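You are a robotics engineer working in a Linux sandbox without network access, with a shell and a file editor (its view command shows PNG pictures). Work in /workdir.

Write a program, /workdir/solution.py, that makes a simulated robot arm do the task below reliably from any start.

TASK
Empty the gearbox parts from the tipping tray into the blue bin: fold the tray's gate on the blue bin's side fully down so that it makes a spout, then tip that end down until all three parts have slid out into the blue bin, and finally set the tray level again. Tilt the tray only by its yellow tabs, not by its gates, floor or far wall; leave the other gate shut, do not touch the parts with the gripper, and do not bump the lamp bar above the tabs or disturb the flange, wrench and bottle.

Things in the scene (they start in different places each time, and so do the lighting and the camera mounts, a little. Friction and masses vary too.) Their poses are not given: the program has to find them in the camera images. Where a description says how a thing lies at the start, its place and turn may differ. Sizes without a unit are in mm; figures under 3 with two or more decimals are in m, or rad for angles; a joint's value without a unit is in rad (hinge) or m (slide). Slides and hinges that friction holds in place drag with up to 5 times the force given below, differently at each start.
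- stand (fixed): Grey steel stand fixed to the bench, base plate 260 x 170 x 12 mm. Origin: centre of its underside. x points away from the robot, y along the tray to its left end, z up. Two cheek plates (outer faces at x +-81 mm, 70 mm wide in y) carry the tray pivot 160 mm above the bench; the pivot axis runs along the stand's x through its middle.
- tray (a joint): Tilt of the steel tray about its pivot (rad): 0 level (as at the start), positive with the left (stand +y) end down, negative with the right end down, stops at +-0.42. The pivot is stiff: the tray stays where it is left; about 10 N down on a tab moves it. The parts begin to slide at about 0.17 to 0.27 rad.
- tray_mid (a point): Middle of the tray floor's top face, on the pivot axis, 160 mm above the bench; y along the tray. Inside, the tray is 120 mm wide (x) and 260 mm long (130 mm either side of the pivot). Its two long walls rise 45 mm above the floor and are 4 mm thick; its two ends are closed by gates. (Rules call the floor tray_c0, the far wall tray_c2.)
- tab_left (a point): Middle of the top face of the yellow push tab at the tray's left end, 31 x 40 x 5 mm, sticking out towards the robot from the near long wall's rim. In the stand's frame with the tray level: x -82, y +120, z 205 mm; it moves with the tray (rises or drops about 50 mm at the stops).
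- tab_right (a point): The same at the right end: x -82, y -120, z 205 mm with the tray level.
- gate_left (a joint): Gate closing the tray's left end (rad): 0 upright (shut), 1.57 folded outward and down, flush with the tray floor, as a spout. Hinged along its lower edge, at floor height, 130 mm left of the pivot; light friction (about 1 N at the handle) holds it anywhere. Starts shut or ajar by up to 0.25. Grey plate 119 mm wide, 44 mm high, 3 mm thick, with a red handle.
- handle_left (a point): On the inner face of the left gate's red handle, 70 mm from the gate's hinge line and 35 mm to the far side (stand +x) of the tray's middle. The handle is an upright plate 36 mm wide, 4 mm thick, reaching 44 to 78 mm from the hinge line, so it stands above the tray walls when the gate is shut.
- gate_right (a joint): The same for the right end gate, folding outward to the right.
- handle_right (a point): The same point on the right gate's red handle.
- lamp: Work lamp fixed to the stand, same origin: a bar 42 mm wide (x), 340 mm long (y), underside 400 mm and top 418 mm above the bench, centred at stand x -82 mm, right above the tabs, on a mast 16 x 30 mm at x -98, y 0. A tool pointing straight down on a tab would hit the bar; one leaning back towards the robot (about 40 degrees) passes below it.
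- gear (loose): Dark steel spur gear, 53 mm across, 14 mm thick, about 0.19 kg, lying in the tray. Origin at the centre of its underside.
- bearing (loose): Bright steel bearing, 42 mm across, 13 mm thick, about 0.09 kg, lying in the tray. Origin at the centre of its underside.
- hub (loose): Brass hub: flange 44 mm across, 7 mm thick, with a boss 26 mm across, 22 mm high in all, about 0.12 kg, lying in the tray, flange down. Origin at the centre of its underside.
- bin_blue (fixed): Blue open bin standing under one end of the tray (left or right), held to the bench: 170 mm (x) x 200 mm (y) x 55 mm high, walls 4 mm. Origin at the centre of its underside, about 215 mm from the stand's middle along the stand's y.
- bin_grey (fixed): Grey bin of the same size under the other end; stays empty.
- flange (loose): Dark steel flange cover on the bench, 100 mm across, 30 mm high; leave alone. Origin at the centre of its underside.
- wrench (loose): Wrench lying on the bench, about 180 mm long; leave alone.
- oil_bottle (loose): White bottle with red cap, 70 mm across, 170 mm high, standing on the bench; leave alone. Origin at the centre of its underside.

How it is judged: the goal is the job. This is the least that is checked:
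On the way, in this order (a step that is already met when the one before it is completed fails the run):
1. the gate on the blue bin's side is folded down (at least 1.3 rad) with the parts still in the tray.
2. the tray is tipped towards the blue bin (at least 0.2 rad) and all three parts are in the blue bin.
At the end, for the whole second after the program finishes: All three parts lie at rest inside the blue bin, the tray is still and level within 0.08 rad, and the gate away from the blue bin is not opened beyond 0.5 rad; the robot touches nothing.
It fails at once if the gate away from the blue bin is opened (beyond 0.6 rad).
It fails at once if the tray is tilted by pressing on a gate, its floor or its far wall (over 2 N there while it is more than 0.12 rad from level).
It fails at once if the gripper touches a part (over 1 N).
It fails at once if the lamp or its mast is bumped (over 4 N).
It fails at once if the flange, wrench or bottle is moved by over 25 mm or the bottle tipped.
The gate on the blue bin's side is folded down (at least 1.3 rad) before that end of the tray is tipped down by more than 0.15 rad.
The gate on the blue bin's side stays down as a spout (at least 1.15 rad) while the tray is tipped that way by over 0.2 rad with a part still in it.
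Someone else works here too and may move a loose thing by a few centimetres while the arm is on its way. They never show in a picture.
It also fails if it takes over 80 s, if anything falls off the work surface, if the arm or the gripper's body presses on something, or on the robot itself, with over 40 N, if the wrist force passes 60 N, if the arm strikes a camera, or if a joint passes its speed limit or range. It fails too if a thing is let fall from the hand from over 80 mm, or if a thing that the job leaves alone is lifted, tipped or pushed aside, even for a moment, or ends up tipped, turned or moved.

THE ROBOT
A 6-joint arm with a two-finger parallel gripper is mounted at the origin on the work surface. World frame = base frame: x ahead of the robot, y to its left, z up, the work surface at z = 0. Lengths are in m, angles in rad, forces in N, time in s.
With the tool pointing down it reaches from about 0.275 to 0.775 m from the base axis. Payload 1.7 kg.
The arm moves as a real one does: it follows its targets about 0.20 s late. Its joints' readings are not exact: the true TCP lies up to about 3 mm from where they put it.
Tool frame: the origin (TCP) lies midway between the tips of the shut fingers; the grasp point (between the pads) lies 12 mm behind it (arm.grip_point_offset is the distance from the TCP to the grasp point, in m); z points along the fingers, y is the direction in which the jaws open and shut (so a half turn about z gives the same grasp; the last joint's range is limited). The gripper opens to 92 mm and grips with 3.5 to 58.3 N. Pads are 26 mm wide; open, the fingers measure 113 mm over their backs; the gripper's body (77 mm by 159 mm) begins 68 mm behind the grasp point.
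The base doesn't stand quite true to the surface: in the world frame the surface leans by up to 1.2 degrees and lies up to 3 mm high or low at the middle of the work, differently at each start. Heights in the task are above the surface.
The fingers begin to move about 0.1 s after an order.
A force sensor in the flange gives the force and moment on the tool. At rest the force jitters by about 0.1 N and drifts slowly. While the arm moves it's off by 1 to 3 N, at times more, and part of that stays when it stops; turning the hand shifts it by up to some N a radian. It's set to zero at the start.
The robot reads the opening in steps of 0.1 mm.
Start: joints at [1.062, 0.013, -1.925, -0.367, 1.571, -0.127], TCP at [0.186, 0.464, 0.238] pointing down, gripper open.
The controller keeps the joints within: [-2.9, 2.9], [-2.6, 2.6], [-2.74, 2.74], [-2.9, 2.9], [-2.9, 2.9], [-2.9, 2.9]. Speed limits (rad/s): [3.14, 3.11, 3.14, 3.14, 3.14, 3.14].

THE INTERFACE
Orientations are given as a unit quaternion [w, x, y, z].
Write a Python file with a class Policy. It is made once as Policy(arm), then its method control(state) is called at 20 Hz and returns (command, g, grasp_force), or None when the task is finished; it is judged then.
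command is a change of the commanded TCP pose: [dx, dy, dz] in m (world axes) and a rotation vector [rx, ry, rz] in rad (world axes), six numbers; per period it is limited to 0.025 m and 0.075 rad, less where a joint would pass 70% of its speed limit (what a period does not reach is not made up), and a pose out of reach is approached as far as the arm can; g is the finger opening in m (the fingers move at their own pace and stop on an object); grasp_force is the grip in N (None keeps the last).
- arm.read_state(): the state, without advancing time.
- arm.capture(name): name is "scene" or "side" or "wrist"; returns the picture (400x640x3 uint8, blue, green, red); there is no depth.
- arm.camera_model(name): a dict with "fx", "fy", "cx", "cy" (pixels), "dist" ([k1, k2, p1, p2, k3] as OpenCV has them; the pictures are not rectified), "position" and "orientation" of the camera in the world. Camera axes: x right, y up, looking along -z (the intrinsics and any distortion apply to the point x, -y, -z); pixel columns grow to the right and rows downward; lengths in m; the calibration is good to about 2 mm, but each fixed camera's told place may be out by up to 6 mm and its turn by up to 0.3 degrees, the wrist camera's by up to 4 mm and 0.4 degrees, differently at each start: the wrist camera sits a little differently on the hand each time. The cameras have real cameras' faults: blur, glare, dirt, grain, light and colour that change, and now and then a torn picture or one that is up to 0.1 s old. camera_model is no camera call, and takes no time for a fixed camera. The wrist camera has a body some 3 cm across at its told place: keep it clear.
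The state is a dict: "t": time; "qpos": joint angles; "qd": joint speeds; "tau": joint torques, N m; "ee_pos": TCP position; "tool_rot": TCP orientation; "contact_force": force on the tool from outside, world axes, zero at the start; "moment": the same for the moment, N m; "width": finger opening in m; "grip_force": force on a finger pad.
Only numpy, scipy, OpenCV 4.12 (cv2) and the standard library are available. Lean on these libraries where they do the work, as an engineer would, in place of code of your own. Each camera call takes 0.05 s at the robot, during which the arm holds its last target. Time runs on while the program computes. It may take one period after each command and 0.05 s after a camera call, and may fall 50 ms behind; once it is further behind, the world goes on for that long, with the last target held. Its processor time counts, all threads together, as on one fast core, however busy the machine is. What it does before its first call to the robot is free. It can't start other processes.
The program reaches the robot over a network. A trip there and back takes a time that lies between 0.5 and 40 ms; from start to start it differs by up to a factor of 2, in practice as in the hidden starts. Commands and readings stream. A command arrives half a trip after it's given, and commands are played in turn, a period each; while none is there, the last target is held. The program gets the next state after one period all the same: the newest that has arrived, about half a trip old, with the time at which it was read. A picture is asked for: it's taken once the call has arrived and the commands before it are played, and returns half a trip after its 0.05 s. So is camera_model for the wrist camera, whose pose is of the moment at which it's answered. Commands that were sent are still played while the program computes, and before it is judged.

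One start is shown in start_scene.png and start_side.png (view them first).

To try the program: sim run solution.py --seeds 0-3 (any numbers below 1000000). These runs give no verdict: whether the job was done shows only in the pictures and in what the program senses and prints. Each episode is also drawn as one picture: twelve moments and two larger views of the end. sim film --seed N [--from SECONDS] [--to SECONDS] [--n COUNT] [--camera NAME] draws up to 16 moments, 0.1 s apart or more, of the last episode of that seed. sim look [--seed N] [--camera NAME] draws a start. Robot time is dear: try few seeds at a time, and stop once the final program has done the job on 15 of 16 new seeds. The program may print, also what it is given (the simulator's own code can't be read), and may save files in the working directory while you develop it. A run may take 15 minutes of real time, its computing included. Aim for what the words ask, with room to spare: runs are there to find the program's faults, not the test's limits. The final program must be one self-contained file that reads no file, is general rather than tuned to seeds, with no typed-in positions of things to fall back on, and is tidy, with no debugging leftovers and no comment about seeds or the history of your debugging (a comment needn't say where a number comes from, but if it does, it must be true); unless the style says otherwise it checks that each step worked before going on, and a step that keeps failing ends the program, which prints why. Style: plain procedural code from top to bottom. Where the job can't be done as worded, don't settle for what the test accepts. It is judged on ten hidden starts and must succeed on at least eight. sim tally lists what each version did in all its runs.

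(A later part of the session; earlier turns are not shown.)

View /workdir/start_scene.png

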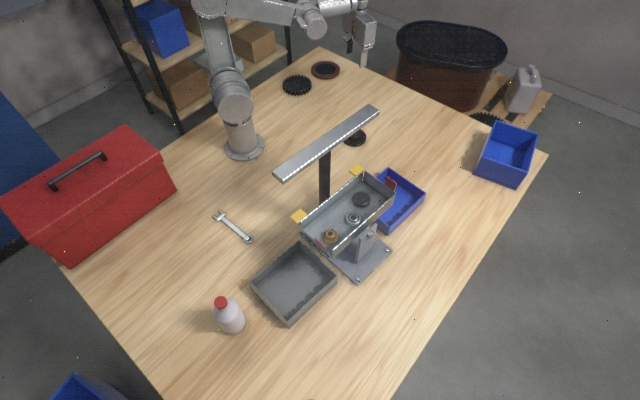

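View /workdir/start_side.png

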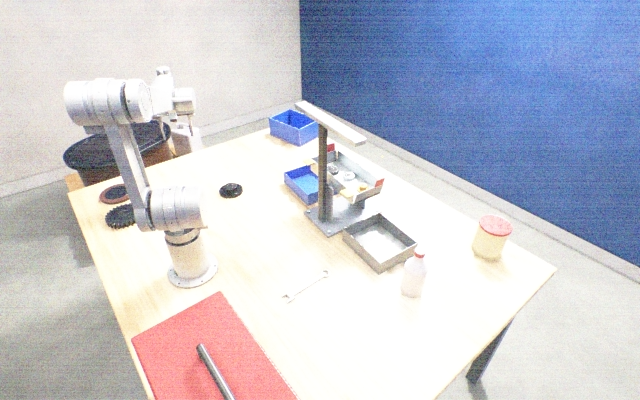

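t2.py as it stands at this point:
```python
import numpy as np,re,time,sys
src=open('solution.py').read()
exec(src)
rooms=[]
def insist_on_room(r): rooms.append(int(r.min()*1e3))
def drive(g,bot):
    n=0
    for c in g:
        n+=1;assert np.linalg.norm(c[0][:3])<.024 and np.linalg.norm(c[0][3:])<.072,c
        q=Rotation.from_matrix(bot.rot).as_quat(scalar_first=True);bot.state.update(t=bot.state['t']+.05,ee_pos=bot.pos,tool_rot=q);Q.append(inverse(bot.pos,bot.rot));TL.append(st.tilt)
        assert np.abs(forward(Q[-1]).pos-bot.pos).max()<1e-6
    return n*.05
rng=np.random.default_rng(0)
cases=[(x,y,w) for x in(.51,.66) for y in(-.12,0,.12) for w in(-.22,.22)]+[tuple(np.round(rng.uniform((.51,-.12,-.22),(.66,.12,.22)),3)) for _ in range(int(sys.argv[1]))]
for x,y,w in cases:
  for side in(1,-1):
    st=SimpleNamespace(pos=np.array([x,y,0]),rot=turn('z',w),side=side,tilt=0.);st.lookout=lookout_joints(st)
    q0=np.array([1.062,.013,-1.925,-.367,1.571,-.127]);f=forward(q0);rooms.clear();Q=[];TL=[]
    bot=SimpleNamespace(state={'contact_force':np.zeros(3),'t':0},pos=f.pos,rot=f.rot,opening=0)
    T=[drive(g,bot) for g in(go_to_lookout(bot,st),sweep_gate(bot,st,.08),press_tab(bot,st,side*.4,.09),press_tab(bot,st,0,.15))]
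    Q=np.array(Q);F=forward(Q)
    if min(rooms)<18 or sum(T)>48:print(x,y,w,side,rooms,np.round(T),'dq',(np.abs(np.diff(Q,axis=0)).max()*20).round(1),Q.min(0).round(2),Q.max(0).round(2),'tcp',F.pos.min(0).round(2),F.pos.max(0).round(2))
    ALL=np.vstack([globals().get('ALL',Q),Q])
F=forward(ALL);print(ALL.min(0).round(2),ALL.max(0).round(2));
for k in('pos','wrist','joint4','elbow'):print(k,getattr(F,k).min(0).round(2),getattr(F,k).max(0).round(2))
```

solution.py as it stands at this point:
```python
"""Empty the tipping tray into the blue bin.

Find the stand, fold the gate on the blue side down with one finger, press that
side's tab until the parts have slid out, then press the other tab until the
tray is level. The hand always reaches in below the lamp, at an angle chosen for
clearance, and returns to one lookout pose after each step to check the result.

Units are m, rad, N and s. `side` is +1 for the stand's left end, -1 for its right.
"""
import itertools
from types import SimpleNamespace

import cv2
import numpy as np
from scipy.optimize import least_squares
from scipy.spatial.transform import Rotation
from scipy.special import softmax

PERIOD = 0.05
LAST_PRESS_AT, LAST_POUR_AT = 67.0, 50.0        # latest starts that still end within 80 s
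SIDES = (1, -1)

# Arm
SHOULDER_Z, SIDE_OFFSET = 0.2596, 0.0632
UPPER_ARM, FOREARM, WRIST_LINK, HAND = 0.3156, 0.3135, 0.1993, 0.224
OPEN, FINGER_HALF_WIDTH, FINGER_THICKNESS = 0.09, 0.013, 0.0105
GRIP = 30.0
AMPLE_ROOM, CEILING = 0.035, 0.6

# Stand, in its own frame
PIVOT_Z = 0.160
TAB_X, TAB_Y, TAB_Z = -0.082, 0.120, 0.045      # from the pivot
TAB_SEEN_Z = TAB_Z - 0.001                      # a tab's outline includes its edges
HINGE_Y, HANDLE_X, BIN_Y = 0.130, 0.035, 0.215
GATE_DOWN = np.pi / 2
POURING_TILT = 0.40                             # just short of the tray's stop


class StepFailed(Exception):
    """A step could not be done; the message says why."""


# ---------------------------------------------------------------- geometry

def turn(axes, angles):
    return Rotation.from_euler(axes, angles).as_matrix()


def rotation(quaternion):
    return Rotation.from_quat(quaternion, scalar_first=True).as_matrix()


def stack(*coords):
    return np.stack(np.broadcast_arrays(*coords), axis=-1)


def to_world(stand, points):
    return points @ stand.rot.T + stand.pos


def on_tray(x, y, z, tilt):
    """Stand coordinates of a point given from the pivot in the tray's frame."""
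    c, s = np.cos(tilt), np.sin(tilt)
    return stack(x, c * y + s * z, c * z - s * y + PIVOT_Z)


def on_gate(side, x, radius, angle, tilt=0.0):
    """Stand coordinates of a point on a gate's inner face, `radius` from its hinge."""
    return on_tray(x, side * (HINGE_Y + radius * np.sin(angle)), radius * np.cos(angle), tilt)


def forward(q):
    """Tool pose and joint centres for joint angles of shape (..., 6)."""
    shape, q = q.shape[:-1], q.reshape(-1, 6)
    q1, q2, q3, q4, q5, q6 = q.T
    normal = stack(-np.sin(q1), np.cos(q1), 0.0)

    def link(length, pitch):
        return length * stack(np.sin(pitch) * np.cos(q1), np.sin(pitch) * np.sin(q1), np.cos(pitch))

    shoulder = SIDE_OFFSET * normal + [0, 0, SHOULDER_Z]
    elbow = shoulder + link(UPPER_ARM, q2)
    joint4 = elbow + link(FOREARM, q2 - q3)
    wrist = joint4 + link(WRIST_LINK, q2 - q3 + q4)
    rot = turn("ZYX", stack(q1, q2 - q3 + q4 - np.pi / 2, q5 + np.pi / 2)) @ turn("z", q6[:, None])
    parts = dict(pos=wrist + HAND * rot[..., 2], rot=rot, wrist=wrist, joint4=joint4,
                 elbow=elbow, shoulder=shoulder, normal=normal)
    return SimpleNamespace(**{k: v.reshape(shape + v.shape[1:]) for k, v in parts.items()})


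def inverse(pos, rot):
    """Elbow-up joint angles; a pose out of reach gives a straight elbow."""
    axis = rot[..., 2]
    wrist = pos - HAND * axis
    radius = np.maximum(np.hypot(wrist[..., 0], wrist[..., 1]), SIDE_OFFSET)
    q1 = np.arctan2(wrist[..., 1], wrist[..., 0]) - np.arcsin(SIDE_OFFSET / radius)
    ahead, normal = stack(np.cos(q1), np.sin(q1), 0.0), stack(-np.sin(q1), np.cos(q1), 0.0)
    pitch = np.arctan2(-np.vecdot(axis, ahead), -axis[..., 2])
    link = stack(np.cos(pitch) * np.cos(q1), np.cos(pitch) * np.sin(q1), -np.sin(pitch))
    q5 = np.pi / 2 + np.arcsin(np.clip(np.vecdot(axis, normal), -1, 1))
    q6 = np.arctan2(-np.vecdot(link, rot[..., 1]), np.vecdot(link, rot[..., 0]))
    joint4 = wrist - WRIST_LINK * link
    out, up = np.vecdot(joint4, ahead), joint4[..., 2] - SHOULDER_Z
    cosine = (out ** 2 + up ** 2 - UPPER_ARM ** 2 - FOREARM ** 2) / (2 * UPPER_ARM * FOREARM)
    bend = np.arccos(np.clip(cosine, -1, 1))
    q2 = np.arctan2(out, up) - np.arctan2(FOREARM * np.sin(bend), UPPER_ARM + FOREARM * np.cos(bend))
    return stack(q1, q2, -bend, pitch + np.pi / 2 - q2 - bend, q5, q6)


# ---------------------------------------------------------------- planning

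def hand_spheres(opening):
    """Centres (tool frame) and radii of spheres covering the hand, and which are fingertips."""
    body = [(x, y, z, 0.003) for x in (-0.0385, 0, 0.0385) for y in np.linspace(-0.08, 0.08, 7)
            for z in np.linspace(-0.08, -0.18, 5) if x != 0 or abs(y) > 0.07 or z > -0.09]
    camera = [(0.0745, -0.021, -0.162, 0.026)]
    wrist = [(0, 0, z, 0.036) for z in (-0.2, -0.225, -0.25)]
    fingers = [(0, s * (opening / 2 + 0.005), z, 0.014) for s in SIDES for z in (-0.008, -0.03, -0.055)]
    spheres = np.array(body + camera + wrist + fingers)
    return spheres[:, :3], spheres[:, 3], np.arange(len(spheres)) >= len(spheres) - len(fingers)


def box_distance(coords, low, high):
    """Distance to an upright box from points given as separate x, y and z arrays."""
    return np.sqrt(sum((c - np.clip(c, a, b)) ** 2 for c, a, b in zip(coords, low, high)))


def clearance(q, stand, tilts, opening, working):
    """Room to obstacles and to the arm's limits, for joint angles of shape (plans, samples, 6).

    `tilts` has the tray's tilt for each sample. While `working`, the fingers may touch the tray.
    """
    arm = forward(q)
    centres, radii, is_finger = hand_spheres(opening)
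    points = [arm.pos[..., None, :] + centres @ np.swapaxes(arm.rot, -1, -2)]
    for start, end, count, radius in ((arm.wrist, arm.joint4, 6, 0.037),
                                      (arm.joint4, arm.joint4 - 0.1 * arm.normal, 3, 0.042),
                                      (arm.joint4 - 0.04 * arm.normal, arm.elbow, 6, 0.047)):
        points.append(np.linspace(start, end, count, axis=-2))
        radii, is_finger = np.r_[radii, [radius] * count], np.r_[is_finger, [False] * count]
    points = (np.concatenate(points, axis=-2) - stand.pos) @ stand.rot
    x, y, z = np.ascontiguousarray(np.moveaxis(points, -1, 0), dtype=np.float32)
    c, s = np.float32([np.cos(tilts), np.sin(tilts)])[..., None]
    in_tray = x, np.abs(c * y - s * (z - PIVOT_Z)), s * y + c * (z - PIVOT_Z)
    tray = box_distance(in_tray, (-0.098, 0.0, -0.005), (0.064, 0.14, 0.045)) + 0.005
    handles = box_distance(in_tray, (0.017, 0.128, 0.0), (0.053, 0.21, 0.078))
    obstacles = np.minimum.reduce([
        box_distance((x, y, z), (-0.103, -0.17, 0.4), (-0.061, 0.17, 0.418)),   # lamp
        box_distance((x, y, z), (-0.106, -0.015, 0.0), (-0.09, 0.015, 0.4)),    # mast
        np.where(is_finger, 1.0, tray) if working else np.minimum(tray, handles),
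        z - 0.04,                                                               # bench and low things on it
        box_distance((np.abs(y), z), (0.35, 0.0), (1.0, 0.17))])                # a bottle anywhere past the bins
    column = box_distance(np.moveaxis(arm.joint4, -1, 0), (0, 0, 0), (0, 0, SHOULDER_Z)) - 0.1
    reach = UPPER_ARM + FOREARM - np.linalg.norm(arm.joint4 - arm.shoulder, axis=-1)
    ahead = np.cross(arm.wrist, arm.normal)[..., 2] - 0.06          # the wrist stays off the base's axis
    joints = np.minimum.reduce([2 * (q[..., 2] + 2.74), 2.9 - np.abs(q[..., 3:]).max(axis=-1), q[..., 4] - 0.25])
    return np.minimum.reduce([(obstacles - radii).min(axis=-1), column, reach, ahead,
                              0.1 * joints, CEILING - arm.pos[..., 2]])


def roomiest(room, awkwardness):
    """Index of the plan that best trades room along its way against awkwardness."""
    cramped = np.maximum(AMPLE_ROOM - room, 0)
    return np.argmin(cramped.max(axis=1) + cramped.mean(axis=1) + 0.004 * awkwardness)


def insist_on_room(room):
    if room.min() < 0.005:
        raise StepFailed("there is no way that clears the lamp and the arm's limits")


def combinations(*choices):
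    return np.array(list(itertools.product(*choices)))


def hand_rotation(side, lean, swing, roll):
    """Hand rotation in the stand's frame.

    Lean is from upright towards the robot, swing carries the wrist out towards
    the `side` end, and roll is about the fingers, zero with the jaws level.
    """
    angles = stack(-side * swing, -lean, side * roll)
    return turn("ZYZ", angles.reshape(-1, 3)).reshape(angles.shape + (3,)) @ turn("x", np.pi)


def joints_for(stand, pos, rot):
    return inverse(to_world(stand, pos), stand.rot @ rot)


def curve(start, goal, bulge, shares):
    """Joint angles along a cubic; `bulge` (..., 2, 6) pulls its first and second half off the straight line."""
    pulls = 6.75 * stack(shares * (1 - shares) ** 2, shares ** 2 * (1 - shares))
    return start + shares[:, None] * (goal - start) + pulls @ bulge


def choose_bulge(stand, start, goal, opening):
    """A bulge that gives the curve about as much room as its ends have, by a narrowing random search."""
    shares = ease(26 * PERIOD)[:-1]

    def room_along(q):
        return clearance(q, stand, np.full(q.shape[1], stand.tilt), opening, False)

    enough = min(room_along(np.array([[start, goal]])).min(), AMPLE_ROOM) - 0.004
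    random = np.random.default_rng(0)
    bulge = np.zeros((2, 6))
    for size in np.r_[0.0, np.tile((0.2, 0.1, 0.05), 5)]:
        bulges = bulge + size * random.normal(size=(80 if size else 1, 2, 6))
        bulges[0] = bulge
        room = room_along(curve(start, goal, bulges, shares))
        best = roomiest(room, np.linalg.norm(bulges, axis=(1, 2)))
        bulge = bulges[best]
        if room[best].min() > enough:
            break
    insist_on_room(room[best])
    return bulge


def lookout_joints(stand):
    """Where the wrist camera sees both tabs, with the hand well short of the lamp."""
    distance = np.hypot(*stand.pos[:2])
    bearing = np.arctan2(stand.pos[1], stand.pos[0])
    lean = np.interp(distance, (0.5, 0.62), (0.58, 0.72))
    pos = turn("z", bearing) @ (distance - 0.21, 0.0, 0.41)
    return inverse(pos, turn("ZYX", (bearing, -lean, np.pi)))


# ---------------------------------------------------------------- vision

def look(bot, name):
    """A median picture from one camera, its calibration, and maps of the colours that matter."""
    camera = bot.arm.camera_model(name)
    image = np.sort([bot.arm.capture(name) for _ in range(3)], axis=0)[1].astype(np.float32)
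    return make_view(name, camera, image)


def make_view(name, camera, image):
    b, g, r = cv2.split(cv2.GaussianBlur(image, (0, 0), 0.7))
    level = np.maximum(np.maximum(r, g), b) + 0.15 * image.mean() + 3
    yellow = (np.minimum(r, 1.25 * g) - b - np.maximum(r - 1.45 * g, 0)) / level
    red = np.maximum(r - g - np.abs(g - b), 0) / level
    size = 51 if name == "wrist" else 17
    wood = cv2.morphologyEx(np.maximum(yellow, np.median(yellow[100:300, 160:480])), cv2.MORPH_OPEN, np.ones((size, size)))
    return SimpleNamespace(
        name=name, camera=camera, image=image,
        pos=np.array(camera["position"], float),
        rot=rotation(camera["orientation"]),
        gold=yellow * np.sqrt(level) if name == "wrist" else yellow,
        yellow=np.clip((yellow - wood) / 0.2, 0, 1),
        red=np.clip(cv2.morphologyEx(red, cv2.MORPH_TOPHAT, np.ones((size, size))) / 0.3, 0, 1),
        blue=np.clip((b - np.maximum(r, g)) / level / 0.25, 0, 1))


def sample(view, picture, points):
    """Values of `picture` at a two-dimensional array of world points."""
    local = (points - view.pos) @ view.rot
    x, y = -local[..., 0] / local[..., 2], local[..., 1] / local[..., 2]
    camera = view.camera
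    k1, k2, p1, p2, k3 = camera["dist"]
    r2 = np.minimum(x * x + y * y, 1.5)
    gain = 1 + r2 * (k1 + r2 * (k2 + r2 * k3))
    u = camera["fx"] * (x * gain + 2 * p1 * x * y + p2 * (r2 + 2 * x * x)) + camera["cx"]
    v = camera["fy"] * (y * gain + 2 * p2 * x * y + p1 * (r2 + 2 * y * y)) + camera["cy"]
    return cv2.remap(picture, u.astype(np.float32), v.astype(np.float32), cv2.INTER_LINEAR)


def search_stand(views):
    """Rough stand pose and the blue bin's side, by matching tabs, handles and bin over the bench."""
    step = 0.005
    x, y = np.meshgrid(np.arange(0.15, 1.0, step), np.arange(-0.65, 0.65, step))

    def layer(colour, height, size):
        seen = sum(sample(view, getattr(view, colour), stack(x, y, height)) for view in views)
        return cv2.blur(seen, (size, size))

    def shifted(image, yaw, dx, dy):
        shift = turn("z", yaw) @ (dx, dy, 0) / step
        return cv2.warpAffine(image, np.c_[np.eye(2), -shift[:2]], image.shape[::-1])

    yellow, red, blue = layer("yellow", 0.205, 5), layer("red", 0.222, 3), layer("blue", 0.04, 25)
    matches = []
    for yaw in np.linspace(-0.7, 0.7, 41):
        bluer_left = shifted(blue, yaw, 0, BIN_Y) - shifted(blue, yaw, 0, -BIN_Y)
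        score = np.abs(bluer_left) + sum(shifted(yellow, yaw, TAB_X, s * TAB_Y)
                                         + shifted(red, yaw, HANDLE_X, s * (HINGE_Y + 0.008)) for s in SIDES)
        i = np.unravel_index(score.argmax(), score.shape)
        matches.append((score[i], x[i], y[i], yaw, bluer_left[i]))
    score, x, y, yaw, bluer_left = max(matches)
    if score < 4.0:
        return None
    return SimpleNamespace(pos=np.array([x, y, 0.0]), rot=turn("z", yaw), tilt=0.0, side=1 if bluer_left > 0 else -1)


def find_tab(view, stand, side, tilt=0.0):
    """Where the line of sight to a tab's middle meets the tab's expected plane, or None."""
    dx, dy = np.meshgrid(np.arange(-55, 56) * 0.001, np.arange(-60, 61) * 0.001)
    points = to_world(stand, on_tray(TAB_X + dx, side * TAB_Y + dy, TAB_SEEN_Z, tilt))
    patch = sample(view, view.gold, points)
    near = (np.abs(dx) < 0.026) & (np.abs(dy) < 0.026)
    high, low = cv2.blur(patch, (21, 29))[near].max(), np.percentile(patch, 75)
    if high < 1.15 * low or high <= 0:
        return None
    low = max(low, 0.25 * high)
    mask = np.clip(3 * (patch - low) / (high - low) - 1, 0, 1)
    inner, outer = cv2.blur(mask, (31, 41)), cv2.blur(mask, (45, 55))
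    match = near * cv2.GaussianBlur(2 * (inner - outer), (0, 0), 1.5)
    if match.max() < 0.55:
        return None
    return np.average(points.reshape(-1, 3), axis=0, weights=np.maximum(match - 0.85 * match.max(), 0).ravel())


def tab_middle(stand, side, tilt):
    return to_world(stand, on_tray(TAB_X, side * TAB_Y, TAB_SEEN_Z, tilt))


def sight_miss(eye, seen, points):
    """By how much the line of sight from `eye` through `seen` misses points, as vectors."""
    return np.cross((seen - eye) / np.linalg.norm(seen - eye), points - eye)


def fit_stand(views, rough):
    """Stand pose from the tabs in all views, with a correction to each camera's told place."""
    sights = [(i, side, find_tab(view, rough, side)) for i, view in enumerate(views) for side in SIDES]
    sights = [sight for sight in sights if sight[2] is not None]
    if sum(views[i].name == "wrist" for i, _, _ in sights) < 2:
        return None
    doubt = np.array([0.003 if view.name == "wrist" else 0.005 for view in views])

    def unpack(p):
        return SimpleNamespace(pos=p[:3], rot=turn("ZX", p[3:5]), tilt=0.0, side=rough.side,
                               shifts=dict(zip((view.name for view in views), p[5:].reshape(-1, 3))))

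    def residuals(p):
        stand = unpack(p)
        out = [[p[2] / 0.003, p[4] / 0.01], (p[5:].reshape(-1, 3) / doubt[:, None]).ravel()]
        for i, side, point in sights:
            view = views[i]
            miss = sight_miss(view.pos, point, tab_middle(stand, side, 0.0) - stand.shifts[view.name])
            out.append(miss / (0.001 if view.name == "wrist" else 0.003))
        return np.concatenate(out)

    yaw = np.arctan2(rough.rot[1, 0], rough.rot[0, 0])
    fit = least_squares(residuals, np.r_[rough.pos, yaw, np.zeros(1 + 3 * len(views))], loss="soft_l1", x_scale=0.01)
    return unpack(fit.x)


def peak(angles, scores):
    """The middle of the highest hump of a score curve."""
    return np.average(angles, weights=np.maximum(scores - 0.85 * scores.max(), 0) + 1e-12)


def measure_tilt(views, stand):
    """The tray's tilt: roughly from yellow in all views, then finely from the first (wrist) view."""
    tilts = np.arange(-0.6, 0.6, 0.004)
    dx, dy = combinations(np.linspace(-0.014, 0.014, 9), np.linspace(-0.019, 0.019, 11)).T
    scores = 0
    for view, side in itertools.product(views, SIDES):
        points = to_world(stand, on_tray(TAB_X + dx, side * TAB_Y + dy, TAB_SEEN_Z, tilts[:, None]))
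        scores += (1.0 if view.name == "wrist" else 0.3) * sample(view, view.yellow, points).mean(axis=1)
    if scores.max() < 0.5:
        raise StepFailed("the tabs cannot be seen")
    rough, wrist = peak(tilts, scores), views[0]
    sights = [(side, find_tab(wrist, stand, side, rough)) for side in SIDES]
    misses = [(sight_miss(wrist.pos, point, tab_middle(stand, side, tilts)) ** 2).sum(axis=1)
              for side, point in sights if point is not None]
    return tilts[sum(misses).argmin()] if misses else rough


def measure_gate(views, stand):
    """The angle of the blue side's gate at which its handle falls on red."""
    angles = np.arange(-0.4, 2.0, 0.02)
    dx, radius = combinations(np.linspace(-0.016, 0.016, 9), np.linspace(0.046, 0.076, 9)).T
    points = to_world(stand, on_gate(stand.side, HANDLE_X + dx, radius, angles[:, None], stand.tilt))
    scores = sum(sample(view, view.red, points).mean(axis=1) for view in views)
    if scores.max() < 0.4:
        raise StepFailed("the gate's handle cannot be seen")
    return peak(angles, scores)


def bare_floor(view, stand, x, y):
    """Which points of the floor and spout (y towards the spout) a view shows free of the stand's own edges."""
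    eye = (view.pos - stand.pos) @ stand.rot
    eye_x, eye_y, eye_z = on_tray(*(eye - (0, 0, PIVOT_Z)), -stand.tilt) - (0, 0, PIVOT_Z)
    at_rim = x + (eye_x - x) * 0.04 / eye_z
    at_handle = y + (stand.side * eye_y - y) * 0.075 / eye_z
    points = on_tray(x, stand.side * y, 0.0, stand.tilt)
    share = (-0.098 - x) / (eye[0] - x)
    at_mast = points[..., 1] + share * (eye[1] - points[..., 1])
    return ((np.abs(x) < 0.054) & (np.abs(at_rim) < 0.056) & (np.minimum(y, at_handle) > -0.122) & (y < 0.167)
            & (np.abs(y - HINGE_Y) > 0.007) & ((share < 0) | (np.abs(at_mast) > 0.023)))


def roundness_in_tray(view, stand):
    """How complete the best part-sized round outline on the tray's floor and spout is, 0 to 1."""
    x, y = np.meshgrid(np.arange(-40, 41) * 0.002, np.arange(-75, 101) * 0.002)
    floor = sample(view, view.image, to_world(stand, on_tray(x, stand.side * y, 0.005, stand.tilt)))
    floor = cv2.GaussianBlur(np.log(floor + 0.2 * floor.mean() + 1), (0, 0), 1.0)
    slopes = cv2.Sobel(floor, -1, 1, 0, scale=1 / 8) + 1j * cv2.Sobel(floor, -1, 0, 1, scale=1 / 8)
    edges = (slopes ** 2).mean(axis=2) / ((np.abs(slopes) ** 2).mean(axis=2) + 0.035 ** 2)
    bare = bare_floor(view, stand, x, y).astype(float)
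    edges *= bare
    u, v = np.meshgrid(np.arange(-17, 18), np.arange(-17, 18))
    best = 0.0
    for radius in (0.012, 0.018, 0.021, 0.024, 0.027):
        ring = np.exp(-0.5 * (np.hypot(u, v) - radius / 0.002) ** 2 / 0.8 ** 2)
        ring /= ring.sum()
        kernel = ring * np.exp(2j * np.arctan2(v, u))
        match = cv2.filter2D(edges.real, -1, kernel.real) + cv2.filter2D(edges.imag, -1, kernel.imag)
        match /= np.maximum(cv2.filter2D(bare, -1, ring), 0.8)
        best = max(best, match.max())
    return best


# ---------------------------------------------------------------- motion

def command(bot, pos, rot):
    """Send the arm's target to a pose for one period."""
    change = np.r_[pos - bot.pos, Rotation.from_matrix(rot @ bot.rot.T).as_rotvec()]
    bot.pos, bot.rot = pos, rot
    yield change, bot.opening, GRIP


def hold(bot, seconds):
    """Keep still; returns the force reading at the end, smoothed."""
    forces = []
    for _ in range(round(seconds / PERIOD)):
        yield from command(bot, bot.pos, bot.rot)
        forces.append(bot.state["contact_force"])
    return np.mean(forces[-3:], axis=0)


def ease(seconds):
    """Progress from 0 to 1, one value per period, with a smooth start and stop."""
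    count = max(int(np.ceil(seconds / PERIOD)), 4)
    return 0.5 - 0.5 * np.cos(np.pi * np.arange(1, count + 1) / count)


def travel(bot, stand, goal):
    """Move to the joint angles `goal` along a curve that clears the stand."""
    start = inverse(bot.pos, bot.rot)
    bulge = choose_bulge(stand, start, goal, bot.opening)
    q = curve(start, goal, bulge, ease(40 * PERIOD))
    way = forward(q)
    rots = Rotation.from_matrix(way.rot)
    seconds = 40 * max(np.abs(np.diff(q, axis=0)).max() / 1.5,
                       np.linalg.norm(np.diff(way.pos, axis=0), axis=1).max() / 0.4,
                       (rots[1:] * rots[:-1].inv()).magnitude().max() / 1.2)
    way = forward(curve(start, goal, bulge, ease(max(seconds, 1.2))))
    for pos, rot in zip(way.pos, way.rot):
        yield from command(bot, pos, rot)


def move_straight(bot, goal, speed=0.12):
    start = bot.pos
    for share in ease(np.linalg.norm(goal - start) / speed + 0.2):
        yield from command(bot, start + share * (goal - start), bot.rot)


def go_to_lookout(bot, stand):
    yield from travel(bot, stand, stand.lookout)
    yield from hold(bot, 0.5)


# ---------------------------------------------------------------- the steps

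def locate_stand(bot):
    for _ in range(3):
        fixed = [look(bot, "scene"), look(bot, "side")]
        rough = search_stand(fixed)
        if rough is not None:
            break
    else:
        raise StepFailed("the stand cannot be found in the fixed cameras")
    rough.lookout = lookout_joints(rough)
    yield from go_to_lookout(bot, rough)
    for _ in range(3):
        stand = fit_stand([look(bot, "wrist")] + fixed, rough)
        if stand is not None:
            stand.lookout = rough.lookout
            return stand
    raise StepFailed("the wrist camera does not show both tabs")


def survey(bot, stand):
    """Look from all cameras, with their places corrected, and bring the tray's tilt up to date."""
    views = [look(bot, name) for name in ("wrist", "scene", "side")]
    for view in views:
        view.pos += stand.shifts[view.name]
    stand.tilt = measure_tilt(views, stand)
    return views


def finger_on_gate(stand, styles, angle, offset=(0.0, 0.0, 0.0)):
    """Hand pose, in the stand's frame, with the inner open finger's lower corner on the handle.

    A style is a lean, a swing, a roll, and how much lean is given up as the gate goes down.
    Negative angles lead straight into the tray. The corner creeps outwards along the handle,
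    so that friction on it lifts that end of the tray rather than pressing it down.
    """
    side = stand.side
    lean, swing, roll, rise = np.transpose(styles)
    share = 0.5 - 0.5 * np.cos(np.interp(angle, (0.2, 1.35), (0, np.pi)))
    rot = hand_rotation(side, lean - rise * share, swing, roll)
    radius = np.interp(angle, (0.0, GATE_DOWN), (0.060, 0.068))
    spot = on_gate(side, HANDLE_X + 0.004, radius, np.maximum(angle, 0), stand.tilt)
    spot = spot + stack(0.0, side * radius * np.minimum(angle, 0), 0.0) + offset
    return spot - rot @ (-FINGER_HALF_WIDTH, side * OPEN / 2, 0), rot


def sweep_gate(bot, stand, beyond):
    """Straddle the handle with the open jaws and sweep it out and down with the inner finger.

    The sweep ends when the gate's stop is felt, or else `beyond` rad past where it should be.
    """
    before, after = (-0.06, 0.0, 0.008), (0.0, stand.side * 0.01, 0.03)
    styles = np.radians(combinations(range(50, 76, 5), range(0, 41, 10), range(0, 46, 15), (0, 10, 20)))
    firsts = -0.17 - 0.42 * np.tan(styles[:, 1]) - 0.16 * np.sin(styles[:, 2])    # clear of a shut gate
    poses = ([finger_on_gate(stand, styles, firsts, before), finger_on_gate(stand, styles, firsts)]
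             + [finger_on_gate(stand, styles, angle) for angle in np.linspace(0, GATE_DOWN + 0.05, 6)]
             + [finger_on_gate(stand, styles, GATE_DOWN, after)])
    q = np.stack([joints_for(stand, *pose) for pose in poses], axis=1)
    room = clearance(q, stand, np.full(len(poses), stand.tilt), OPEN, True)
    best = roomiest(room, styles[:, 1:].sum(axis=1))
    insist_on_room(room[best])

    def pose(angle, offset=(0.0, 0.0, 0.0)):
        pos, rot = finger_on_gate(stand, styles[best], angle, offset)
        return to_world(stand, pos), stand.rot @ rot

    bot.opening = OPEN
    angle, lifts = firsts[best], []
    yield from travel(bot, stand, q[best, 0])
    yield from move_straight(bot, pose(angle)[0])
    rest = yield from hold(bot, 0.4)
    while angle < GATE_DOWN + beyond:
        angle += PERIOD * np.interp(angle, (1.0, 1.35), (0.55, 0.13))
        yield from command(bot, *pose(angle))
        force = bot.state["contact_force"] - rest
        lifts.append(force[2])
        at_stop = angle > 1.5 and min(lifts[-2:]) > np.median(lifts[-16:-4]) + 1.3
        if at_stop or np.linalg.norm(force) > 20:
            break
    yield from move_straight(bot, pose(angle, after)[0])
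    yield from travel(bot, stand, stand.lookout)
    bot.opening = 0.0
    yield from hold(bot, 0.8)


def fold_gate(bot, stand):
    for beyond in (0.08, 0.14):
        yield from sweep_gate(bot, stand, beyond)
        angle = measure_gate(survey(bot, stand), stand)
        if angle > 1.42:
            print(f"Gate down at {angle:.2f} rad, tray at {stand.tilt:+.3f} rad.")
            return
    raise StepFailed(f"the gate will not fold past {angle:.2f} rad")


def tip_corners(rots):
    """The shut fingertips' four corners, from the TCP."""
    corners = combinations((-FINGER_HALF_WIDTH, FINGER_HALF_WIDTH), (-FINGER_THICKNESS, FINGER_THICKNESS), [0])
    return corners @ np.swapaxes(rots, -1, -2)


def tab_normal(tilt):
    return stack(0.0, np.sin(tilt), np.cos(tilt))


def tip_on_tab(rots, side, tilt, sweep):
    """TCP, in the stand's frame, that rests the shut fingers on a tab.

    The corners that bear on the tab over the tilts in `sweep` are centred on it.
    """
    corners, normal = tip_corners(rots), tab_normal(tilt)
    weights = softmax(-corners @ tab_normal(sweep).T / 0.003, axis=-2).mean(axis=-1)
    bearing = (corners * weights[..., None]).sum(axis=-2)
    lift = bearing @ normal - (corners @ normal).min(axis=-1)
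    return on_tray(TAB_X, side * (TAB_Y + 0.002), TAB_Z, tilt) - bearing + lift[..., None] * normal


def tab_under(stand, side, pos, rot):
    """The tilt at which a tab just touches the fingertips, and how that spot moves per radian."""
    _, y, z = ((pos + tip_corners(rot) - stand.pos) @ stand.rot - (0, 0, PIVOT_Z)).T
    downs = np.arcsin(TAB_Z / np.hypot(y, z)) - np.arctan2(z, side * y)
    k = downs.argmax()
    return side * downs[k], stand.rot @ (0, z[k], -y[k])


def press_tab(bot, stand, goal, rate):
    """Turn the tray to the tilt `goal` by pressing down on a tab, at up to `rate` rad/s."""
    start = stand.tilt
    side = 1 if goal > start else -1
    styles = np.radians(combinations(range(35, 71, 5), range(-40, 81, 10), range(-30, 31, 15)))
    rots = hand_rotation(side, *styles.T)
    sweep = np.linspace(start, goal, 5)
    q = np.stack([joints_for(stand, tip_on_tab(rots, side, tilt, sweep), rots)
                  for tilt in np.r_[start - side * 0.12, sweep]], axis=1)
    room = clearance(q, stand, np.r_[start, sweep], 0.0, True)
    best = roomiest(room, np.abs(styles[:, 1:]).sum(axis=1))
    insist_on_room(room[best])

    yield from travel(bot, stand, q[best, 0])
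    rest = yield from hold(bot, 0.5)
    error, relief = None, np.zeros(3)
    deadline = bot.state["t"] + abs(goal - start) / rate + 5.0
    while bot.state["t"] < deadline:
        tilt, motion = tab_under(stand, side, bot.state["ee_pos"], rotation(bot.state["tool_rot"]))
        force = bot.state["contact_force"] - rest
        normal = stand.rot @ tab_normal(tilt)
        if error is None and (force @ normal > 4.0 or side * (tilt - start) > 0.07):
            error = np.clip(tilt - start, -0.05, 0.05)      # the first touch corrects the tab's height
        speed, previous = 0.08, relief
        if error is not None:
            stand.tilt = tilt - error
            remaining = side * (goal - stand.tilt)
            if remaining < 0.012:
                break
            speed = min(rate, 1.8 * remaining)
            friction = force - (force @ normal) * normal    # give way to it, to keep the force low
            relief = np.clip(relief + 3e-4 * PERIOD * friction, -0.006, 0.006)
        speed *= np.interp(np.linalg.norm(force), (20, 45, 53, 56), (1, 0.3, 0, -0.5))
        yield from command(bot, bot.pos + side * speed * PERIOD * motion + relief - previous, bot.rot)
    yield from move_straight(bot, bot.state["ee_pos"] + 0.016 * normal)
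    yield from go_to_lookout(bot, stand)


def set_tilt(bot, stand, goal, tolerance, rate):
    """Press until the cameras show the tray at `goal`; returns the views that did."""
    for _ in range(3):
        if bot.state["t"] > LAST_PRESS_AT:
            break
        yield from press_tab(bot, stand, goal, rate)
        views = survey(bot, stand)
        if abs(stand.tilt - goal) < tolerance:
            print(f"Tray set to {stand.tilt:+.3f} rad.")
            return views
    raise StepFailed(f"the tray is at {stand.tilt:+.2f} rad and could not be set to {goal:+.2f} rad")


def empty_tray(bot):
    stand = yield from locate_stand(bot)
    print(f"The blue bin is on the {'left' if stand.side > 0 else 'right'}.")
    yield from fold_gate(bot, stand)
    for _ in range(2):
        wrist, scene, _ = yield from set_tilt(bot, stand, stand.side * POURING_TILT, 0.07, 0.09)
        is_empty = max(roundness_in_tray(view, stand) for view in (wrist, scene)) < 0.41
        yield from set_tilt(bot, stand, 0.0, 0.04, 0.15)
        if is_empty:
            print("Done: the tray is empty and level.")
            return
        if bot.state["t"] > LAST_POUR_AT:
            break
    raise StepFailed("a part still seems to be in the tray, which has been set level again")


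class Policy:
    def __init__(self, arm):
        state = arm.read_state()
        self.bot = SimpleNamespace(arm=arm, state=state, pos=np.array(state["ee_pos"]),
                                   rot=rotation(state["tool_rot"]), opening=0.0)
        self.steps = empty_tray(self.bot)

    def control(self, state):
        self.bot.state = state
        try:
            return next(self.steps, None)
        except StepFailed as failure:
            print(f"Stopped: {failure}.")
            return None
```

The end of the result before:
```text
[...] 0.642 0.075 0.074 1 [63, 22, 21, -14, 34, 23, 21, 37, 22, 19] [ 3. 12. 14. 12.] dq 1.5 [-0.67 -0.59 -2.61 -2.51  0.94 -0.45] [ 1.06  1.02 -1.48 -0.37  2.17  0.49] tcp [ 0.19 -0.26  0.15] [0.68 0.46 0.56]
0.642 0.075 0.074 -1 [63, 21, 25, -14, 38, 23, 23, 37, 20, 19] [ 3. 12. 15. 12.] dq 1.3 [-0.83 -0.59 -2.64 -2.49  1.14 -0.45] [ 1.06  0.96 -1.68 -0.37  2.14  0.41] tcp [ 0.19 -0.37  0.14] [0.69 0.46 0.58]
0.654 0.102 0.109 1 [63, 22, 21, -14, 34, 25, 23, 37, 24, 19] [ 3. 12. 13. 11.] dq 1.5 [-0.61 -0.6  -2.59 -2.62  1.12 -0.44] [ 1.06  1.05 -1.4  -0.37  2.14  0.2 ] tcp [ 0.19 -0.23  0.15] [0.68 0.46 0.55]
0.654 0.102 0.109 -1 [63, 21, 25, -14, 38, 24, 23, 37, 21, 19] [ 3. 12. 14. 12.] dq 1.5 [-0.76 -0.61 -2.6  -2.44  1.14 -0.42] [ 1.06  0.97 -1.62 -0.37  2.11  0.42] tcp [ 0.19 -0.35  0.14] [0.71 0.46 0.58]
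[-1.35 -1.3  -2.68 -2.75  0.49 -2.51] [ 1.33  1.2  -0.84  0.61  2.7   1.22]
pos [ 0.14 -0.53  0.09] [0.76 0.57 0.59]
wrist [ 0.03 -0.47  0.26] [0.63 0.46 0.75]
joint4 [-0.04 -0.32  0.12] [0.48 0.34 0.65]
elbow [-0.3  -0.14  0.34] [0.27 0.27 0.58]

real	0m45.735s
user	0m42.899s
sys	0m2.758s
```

```bash
cd /workdir; python3 - <<'E'
s=open('solution.py').read()
a=s.index("    in_tray = x, np.abs");b=s.index("    column = box_distance")
s=s[:a]+'''    along, up = stand.side * (c * y - s * (z - PIVOT_Z)), s * y + c * (z - PIVOT_Z)
    tray = box_distance((x, along, up), (-0.098, -0.14, -0.005), (0.064, 0.14, 0.045)) + 0.005
    if working:
        tray = np.where(is_finger, 1.0, tray)
    else:
        handles = box_distance((x, np.abs(along), up), (0.017, 0.128, 0.0), (0.053, 0.15, 0.078))
        spout = box_distance((x, along, up), (-0.06, 0.0, -0.005), (0.06, HINGE_Y + stand.spout, 0.0))
        tray = np.minimum.reduce([tray, handles, spout])
    obstacles = np.minimum.reduce([
        tray,
        box_distance((x, y, z), (-0.103, -0.17, 0.4), (-0.061, 0.17, 0.418)),   # lamp
        box_distance((x, y, z), (-0.106, -0.015, 0.0), (-0.09, 0.015, 0.4)),    # mast
        box_distance((x, y, z), (-0.1, -0.33, 0.0), (0.1, 0.33, 0.06)),         # bins
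        box_distance((np.abs(y), z), (0.35, 0.0), (1.0, 0.17)),                 # a bottle anywhere past them
        z - 0.04])                                                              # low things on the bench
'''+s[b:]
s=s.replace('''    enough = min(room_along(np.array([[start, goal]])).min(), AMPLE_ROOM) - 0.004
''','''    at_start, at_goal = room_along(np.array([[start, goal]]))[0]
    excused = np.maximum(AMPLE_ROOM - np.minimum(at_start + 0.1 * shares, at_goal + 0.1 * (1 - shares)), 0)
''').replace("best = roomiest(room, np.linalg.norm(bulges, axis=(1, 2)))","best = roomiest(room + excused, np.linalg.norm(bulges, axis=(1, 2)))").replace("if room[best].min() > enough:","if (room[best] + excused).min() > AMPLE_ROOM - 0.004:")
s=s.replace("A bulge that gives the curve about as much room as its ends have, by a narrowing random search.","A bulge that gives the curve ample room, except near a tight end, by a narrowing random search.")
s=s.replace('''    return SimpleNamespace(pos=np.array([x, y, 0.0]), rot=turn("z", yaw), tilt=0.0, side=1 if bluer_left > 0 else -1)''','''    return make_stand(np.array([x, y, 0.0]), turn("z", yaw), 1 if bluer_left > 0 else -1)''')
s=s.replace('''        return SimpleNamespace(pos=p[:3], rot=turn("ZX", p[3:5]), tilt=0.0, side=rough.side,
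                               shifts=dict(zip((view.name for view in views), p[5:].reshape(-1, 3))))
''','''        stand = make_stand(p[:3], turn("ZX", p[3:5]), rough.side)
        stand.shifts = dict(zip((view.name for view in views), p[5:].reshape(-1, 3)))
        return stand
''')
s=s.replace('''def to_world(''','''def make_stand(pos, rot, side):
    """The stand's pose, the blue bin's side, the tray's tilt, and how far the spout sticks out."""
    return SimpleNamespace(pos=pos, rot=rot, side=side, tilt=0.0, spout=0.0)


def to_world(''')
s=s.replace('''    yield from move_straight(bot, pose(angle, after)[0])
''','''    stand.spout = 0.078
    yield from move_straight(bot, pose(angle, after)[0])
''').replace("before, after = (-0.06, 0.0, 0.008), (0.0, stand.side * 0.01, 0.03)","before, after = (-0.06, 0.0, 0.008), (0.0, stand.side * 0.01, 0.04)")
s=s.replace('''    bot.opening = OPEN
    angle, lifts''','''    bot.opening, stand.spout = OPEN, 0.0
    angle, lifts''') if False else s
open('solution.py','w').write(s)
E
sed -i "s/st=SimpleNamespace(pos=np.array(\[x,y,0\]),rot=turn('z',w),side=side,tilt=0.)/st=make_stand(np.array([x,y,0]),turn('z',w),side)/; s/min(rooms)<18 or sum(T)>48/min(rooms)<15 or sum(T)>46/; s/,Q.min(0).round(2),Q.max(0).round(2),'tcp',F.pos.min(0).round(2),F.pos.max(0).round(2))/)/" t2.py
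time OMP_NUM_THREADS=1 python3 t2.py 60 | tail -40
```

```text
0.51 -0.12 0.22 -1 [42, 21, 26, 31, 38, 25, 21, 17, 15, 19] [ 4. 15. 14. 15.] dq 1.2
0.51 0 0.22 1 [65, 23, 10, 34, 33, 22, 17, 32, 21, 19] [ 4. 15. 13. 12.] dq 1.3
0.51 0.12 -0.22 -1 [49, 13, 7, 35, 35, 25, 15, 36, 22, 18] [ 2. 15. 15. 12.] dq 1.5
0.51 0.12 0.22 1 [66, 22, 29, 36, 35, 25, 18, 28, 21, 18] [ 3. 18. 14. 11.] dq 1.5
0.66 0.12 -0.22 -1 [79, 14, 16, 31, 35, 22, 17, 37, 21, 17] [ 3. 14. 12. 11.] dq 1.5
0.512 0.075 0.182 1 [66, 22, 27, 35, 35, 22, 20, 29, 21, 18] [ 4. 17. 14. 11.] dq 1.4
0.65 0.076 -0.219 -1 [72, 14, 17, 31, 35, 23, 19, 37, 22, 17] [ 3. 13. 12. 11.] dq 1.5
0.523 0.08 0.126 1 [66, 22, 29, 35, 35, 25, 18, 28, 19, 18] [ 3. 18. 14. 12.] dq 1.5
0.526 0.031 0.188 1 [66, 22, 27, 37, 35, 22, 20, 30, 22, 19] [ 4. 17. 14. 13.] dq 1.5
0.526 0.031 0.188 -1 [66, 21, 25, 32, 35, 22, 20, 28, 13, 14] [ 4. 15. 14. 13.] dq 1.5
0.649 0.112 -0.214 -1 [74, 14, 16, 31, 33, 23, 17, 37, 22, 17] [ 3. 13. 12. 11.] dq 1.5
0.516 0.056 0.05 1 [66, 22, 27, 35, 35, 22, 20, 28, 21, 18] [ 4. 17. 14. 11.] dq 1.4
0.514 0.053 -0.213 -1 [52, 21, 20, 35, 34, 25, 15, 37, 22, 18] [ 3. 17. 15. 12.] dq 1.5
0.571 0.098 -0.201 -1 [58, 13, 11, 34, 35, 24, 18, 37, 23, 16] [ 3. 14. 14. 13.] dq 1.5
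0.511 -0.032 -0.185 -1 [46, 21, 23, 35, 35, 25, 19, 38, -3, 18] [ 3. 13. 14. 13.] dq 1.5
[-1.42 -1.28 -2.65 -2.68  0.49 -2.51] [ 1.43  1.2  -0.81  0.59  2.69  1.22]
pos [ 0.08 -0.51  0.1 ] [0.77 0.61 0.57]
wrist [-0.02 -0.48  0.26] [0.63 0.53 0.71]
joint4 [-0.03 -0.32  0.12] [0.48 0.43 0.65]
elbow [-0.3  -0.14  0.35] [0.27 0.26 0.58]

real	0m54.742s
user	0m51.384s
sys	0m3.331s
```

```bash
cd /workdir; cp solution.py sol_rs.py; python3 - <<'E'
s=open('solution.py').read()
a=s.index("    random = np.random.default_rng(0)");b=s.index("def lookout_joints")
s=s[:a]+'''
    def cost(columns):
        room = room_along(curve(start, goal, columns.T.reshape(-1, 2, 6), shares))
        return discomfort(room + excused, np.linalg.norm(columns, axis=0))

    def is_ample(intermediate_result):
        return cost(intermediate_result.x[:, None])[0] < 0.004 * (1.2 + np.linalg.norm(intermediate_result.x))

    first_tries = np.random.default_rng(0).normal(size=(48, 12)) * np.linspace(0, 0.35, 48)[:, None]
    bulge = differential_evolution(cost, [(-0.9, 0.9)] * 12, init=first_tries, strategy="currenttobest1bin",
                                   maxiter=50, tol=0, callback=is_ample, polish=False, vectorized=True,
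                                   updating="deferred", rng=0).x.reshape(2, 6)
    insist_on_room(room_along(curve(start, goal, bulge[None], shares)))
    return bulge


'''+s[b:]
a=s.index("def roomiest");b=s.index("def insist_on_room")
s=s[:a]+'''def discomfort(room, awkwardness):
    """The cost of each plan: lack of room along its way, and a little for being awkward."""
    cramped = np.maximum(AMPLE_ROOM - room, 0)
    return cramped.max(axis=1) + cramped.mean(axis=1) + 0.004 * awkwardness


'''+s[b:]
s=s.replace("roomiest(room, styles[:, 1:].sum(axis=1))","discomfort(room, styles[:, 1:].sum(axis=1)).argmin()").replace("roomiest(room, np.abs(styles[:, 1:]).sum(axis=1))","discomfort(room, np.abs(styles[:, 1:]).sum(axis=1)).argmin()")
s=s.replace("import least_squares","import differential_evolution, least_squares").replace(", by a narrowing random search.",".")
open('solution.py','w').write(s)
E
sed -i "s/rng.uniform((.51,-.12,-.22),(.66,.12,.22))/rng.uniform((.505,-.12,-.22),(.56,.12,.22))/; s/min(rooms)<15 or sum(T)>46/min(rooms)<13 or sum(T)>48/" t2.py
(time OMP_NUM_THREADS=1 python3 t2.py 60 | tail -40) > a.txt 2>&1 &
sed 's/solution.py/sol_rs.py/' t2.py > t2b.py; (time OMP_NUM_THREADS=1 python3 t2b.py 60 | tail -40) > b.txt 2>&1; wait; cat a.txt b.txt
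```

```text
0.51 -0.12 -0.22 1 [50, 22, 27, 30, 35, 26, 21, 28, 18, 17] [ 3. 16. 16. 14.] dq 1.5
0.51 0.12 -0.22 -1 [49, 13, 10, 31, 35, 21, 16, 36, 21, 17] [ 2. 15. 15. 12.] dq 1.5
0.54 -0.055 -0.202 -1 [61, 21, 22, 32, 35, 26, 17, 38, 21, 13] [ 3. 16. 14. 16.] dq 1.1
0.538 0.055 0.019 -1 [36, 21, 23, 32, 37, 24, 16, 38, 22, 13] [ 3. 16. 14. 16.] dq 1.1
0.556 0.076 -0.219 -1 [60, 16, 21, 31, 35, 21, 17, 37, 22, 18] [ 3. 17. 16. 13.] dq 1.5
0.515 0.087 0.018 1 [62, 22, 28, 33, 38, 23, 22, 28, 20, 20] [ 3. 18. 15. 14.] dq 1.5
0.515 0.087 0.018 -1 [62, 21, 23, 32, 36, 22, 14, 38, 23, 20] [ 3. 18. 16. 13.] dq 1.5
0.521 -0.019 -0.208 1 [54, 22, 28, 33, 38, 23, 22, 26, 19, 19] [ 3. 18. 15. 14.] dq 1.5
0.521 -0.019 -0.208 -1 [54, 21, 22, 31, 36, 22, 18, 38, 22, 17] [ 3. 18. 16. 12.] dq 1.5
0.559 0.045 0.066 -1 [41, 21, 24, 32, 38, 20, 19, 38, 23, 14] [ 3. 16. 14. 16.] dq 1.3
0.543 -0.027 -0.161 -1 [58, 21, 22, 32, 36, 24, 17, 38, 21, 13] [ 3. 16. 14. 16.] dq 1.2
0.545 0.006 -0.083 -1 [51, 21, 23, 31, 38, 24, 17, 38, 21, 13] [ 3. 16. 14. 16.] dq 1.1
0.518 0.09 -0.194 -1 [52, 20, 18, 32, 34, 24, 16, 37, 20, 17] [ 3. 18. 15. 12.] dq 1.5
0.523 -0.084 -0.022 1 [37, 22, 26, 31, 33, 25, 21, 32, 21, 18] [ 3. 15. 17. 14.] dq 1.3
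0.549 -0.065 -0.197 -1 [61, 21, 23, 31, 36, 19, 20, 38, 21, 14] [ 3. 16. 15. 16.] dq 1.1
0.527 -0.072 -0.18 -1 [51, 21, 23, 32, 37, 24, 17, 38, 23, 18] [ 3. 16. 14. 16.] dq 1.1
0.516 0.106 -0.059 -1 [40, 21, 21, 30, 33, 21, 17, 37, 20, 17] [ 2. 18. 16. 12.] dq 1.5
0.529 0.109 -0.0 -1 [41, 21, 22, 33, 35, 22, 17, 35, 19, 18] [ 2. 18. 16. 13.] dq 1.3
0.528 0.056 0.093 -1 [50, 21, 23, 32, 33, 23, 20, 36, 23, 20] [ 3. 16. 15. 16.] dq 1.2
0.556 -0.092 0.101 -1 [38, 21, 25, 31, 38, 25, 19, 30, 19, 20] [ 3. 16. 14. 16.] dq 1.1
0.556 0.112 -0.214 -1 [59, 14, 14, 31, 35, 21, 15, 37, 22, 18] [ 2. 16. 16. 13.] dq 1.5
0.513 0.113 0.172 -1 [43, 21, 23, 33, 36, 24, 17, 38, 23, 20] [ 3. 16. 14. 16.] dq 1.2
0.509 0.082 -0.191 -1 [48, 17, 15, 31, 34, 24, 16, 37, 21, 17] [ 3. 18. 14. 14.] dq 1.5
0.536 -0.058 -0.114 -1 [47, 21, 24, 31, 34, 23, 20, 37, 22, 13] [ 3. 15. 15. 16.] dq 1.1
0.554 -0.066 -0.165 -1 [60, 21, 23, 30, 37, 20, 19, 38, 21, 14] [ 3. 15. 14. 16.] dq 1.3
0.521 0.021 0.024 -1 [52, 21, 23, 33, 37, 24, 17, 34, 20, 20] [ 3. 16. 14. 16.] dq 1.2
0.55 0.015 -0.093 -1 [55, 21, 22, 31, 36, 26, 17, 38, 19, 13] [ 3. 16. 15. 15.] dq 1.2
0.506 -0.032 -0.185 1 [44, 22, 27, 33, 38, 23, 22, 28, 21, 16] [ 3. 18. 16. 15.] dq 1.3
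0.506 -0.032 -0.185 -1 [44, 21, 23, 30, 35, 20, 15, 37, 22, 20] [ 3. 17. 15. 16.] dq 1.5
0.557 -0.09 0.161 1 [49, 22, 26, 37, 37, 22, 21, 36, 20, 18] [ 3. 15. 16. 15.] dq 1.5
0.532 0.114 0.121 -1 [58, 21, 23, 31, 38, 24, 17, 38, 18, 13] [ 2. 16. 14. 16.] dq 1.1
0.553 0.003 -0.069 -1 [52, 21, 23, 31, 37, 19, 20, 38, 21, 14] [ 3. 16. 15. 16.] dq 1.1
0.56 -0.044 -0.14 -1 [60, 21, 23, 30, 35, 20, 19, 38, 21, 14] [ 3. 15. 14. 16.] dq 1.3
[-1.69 -1.25 -2.66 -2.72  0.49 -2.58] [ 1.5   1.2  -0.85  0.65  2.68  1.23]
pos [-0.02 -0.56  0.13] [0.76 0.57 0.57]
wrist [-0.04 -0.56  0.26] [0.63 0.46 0.77]
joint4 [-0.05 -0.38  0.12] [0.48 0.36 0.68]
elbow [-0.29 -0.18  0.36] [0.27 0.27 0.58]

real	1m1.190s
user	1m0.096s
sys	0m1.068s
0.51 -0.12 0.22 -1 [42, 21, 26, 31, 38, 25, 21, 17, 15, 19] [ 4. 15. 14. 15.] dq 1.2
0.51 0 0.22 1 [65, 23, 10, 34, 33, 22, 17, 32, 21, 19] [ 4. 15. 13. 12.] dq 1.3
0.51 0.12 -0.22 -1 [49, 13, 7, 35, 35, 25, 15, 36, 22, 18] [ 2. 15. 15. 12.] dq 1.5
0.528 0.029 0.218 1 [66, 22, 0, 37, 39, 22, 20, 33, 22, 19] [ 4. 15. 15. 13.] dq 1.5
0.556 0.112 -0.214 -1 [59, 14, 11, 33, 35, 24, 15, 37, 23, 16] [ 2. 16. 15. 13.] dq 1.5
0.535 -0.014 0.19 -1 [62, 21, 25, 31, 38, 26, 20, 26, 5, 18] [ 4. 14. 13. 13.] dq 1.5
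[-1.44 -1.3  -2.66 -2.72  0.49 -2.56] [ 1.43  1.2  -0.81  0.59  2.68  1.23]
pos [ 0.05 -0.51  0.09] [0.77 0.61 0.57]
wrist [-0.02 -0.48  0.26] [0.63 0.53 0.72]
joint4 [-0.03 -0.32  0.12] [0.48 0.43 0.65]
elbow [-0.3  -0.18  0.34] [0.27 0.26 0.58]

real	1m3.204s
user	0m58.602s
sys	0m4.564s
```

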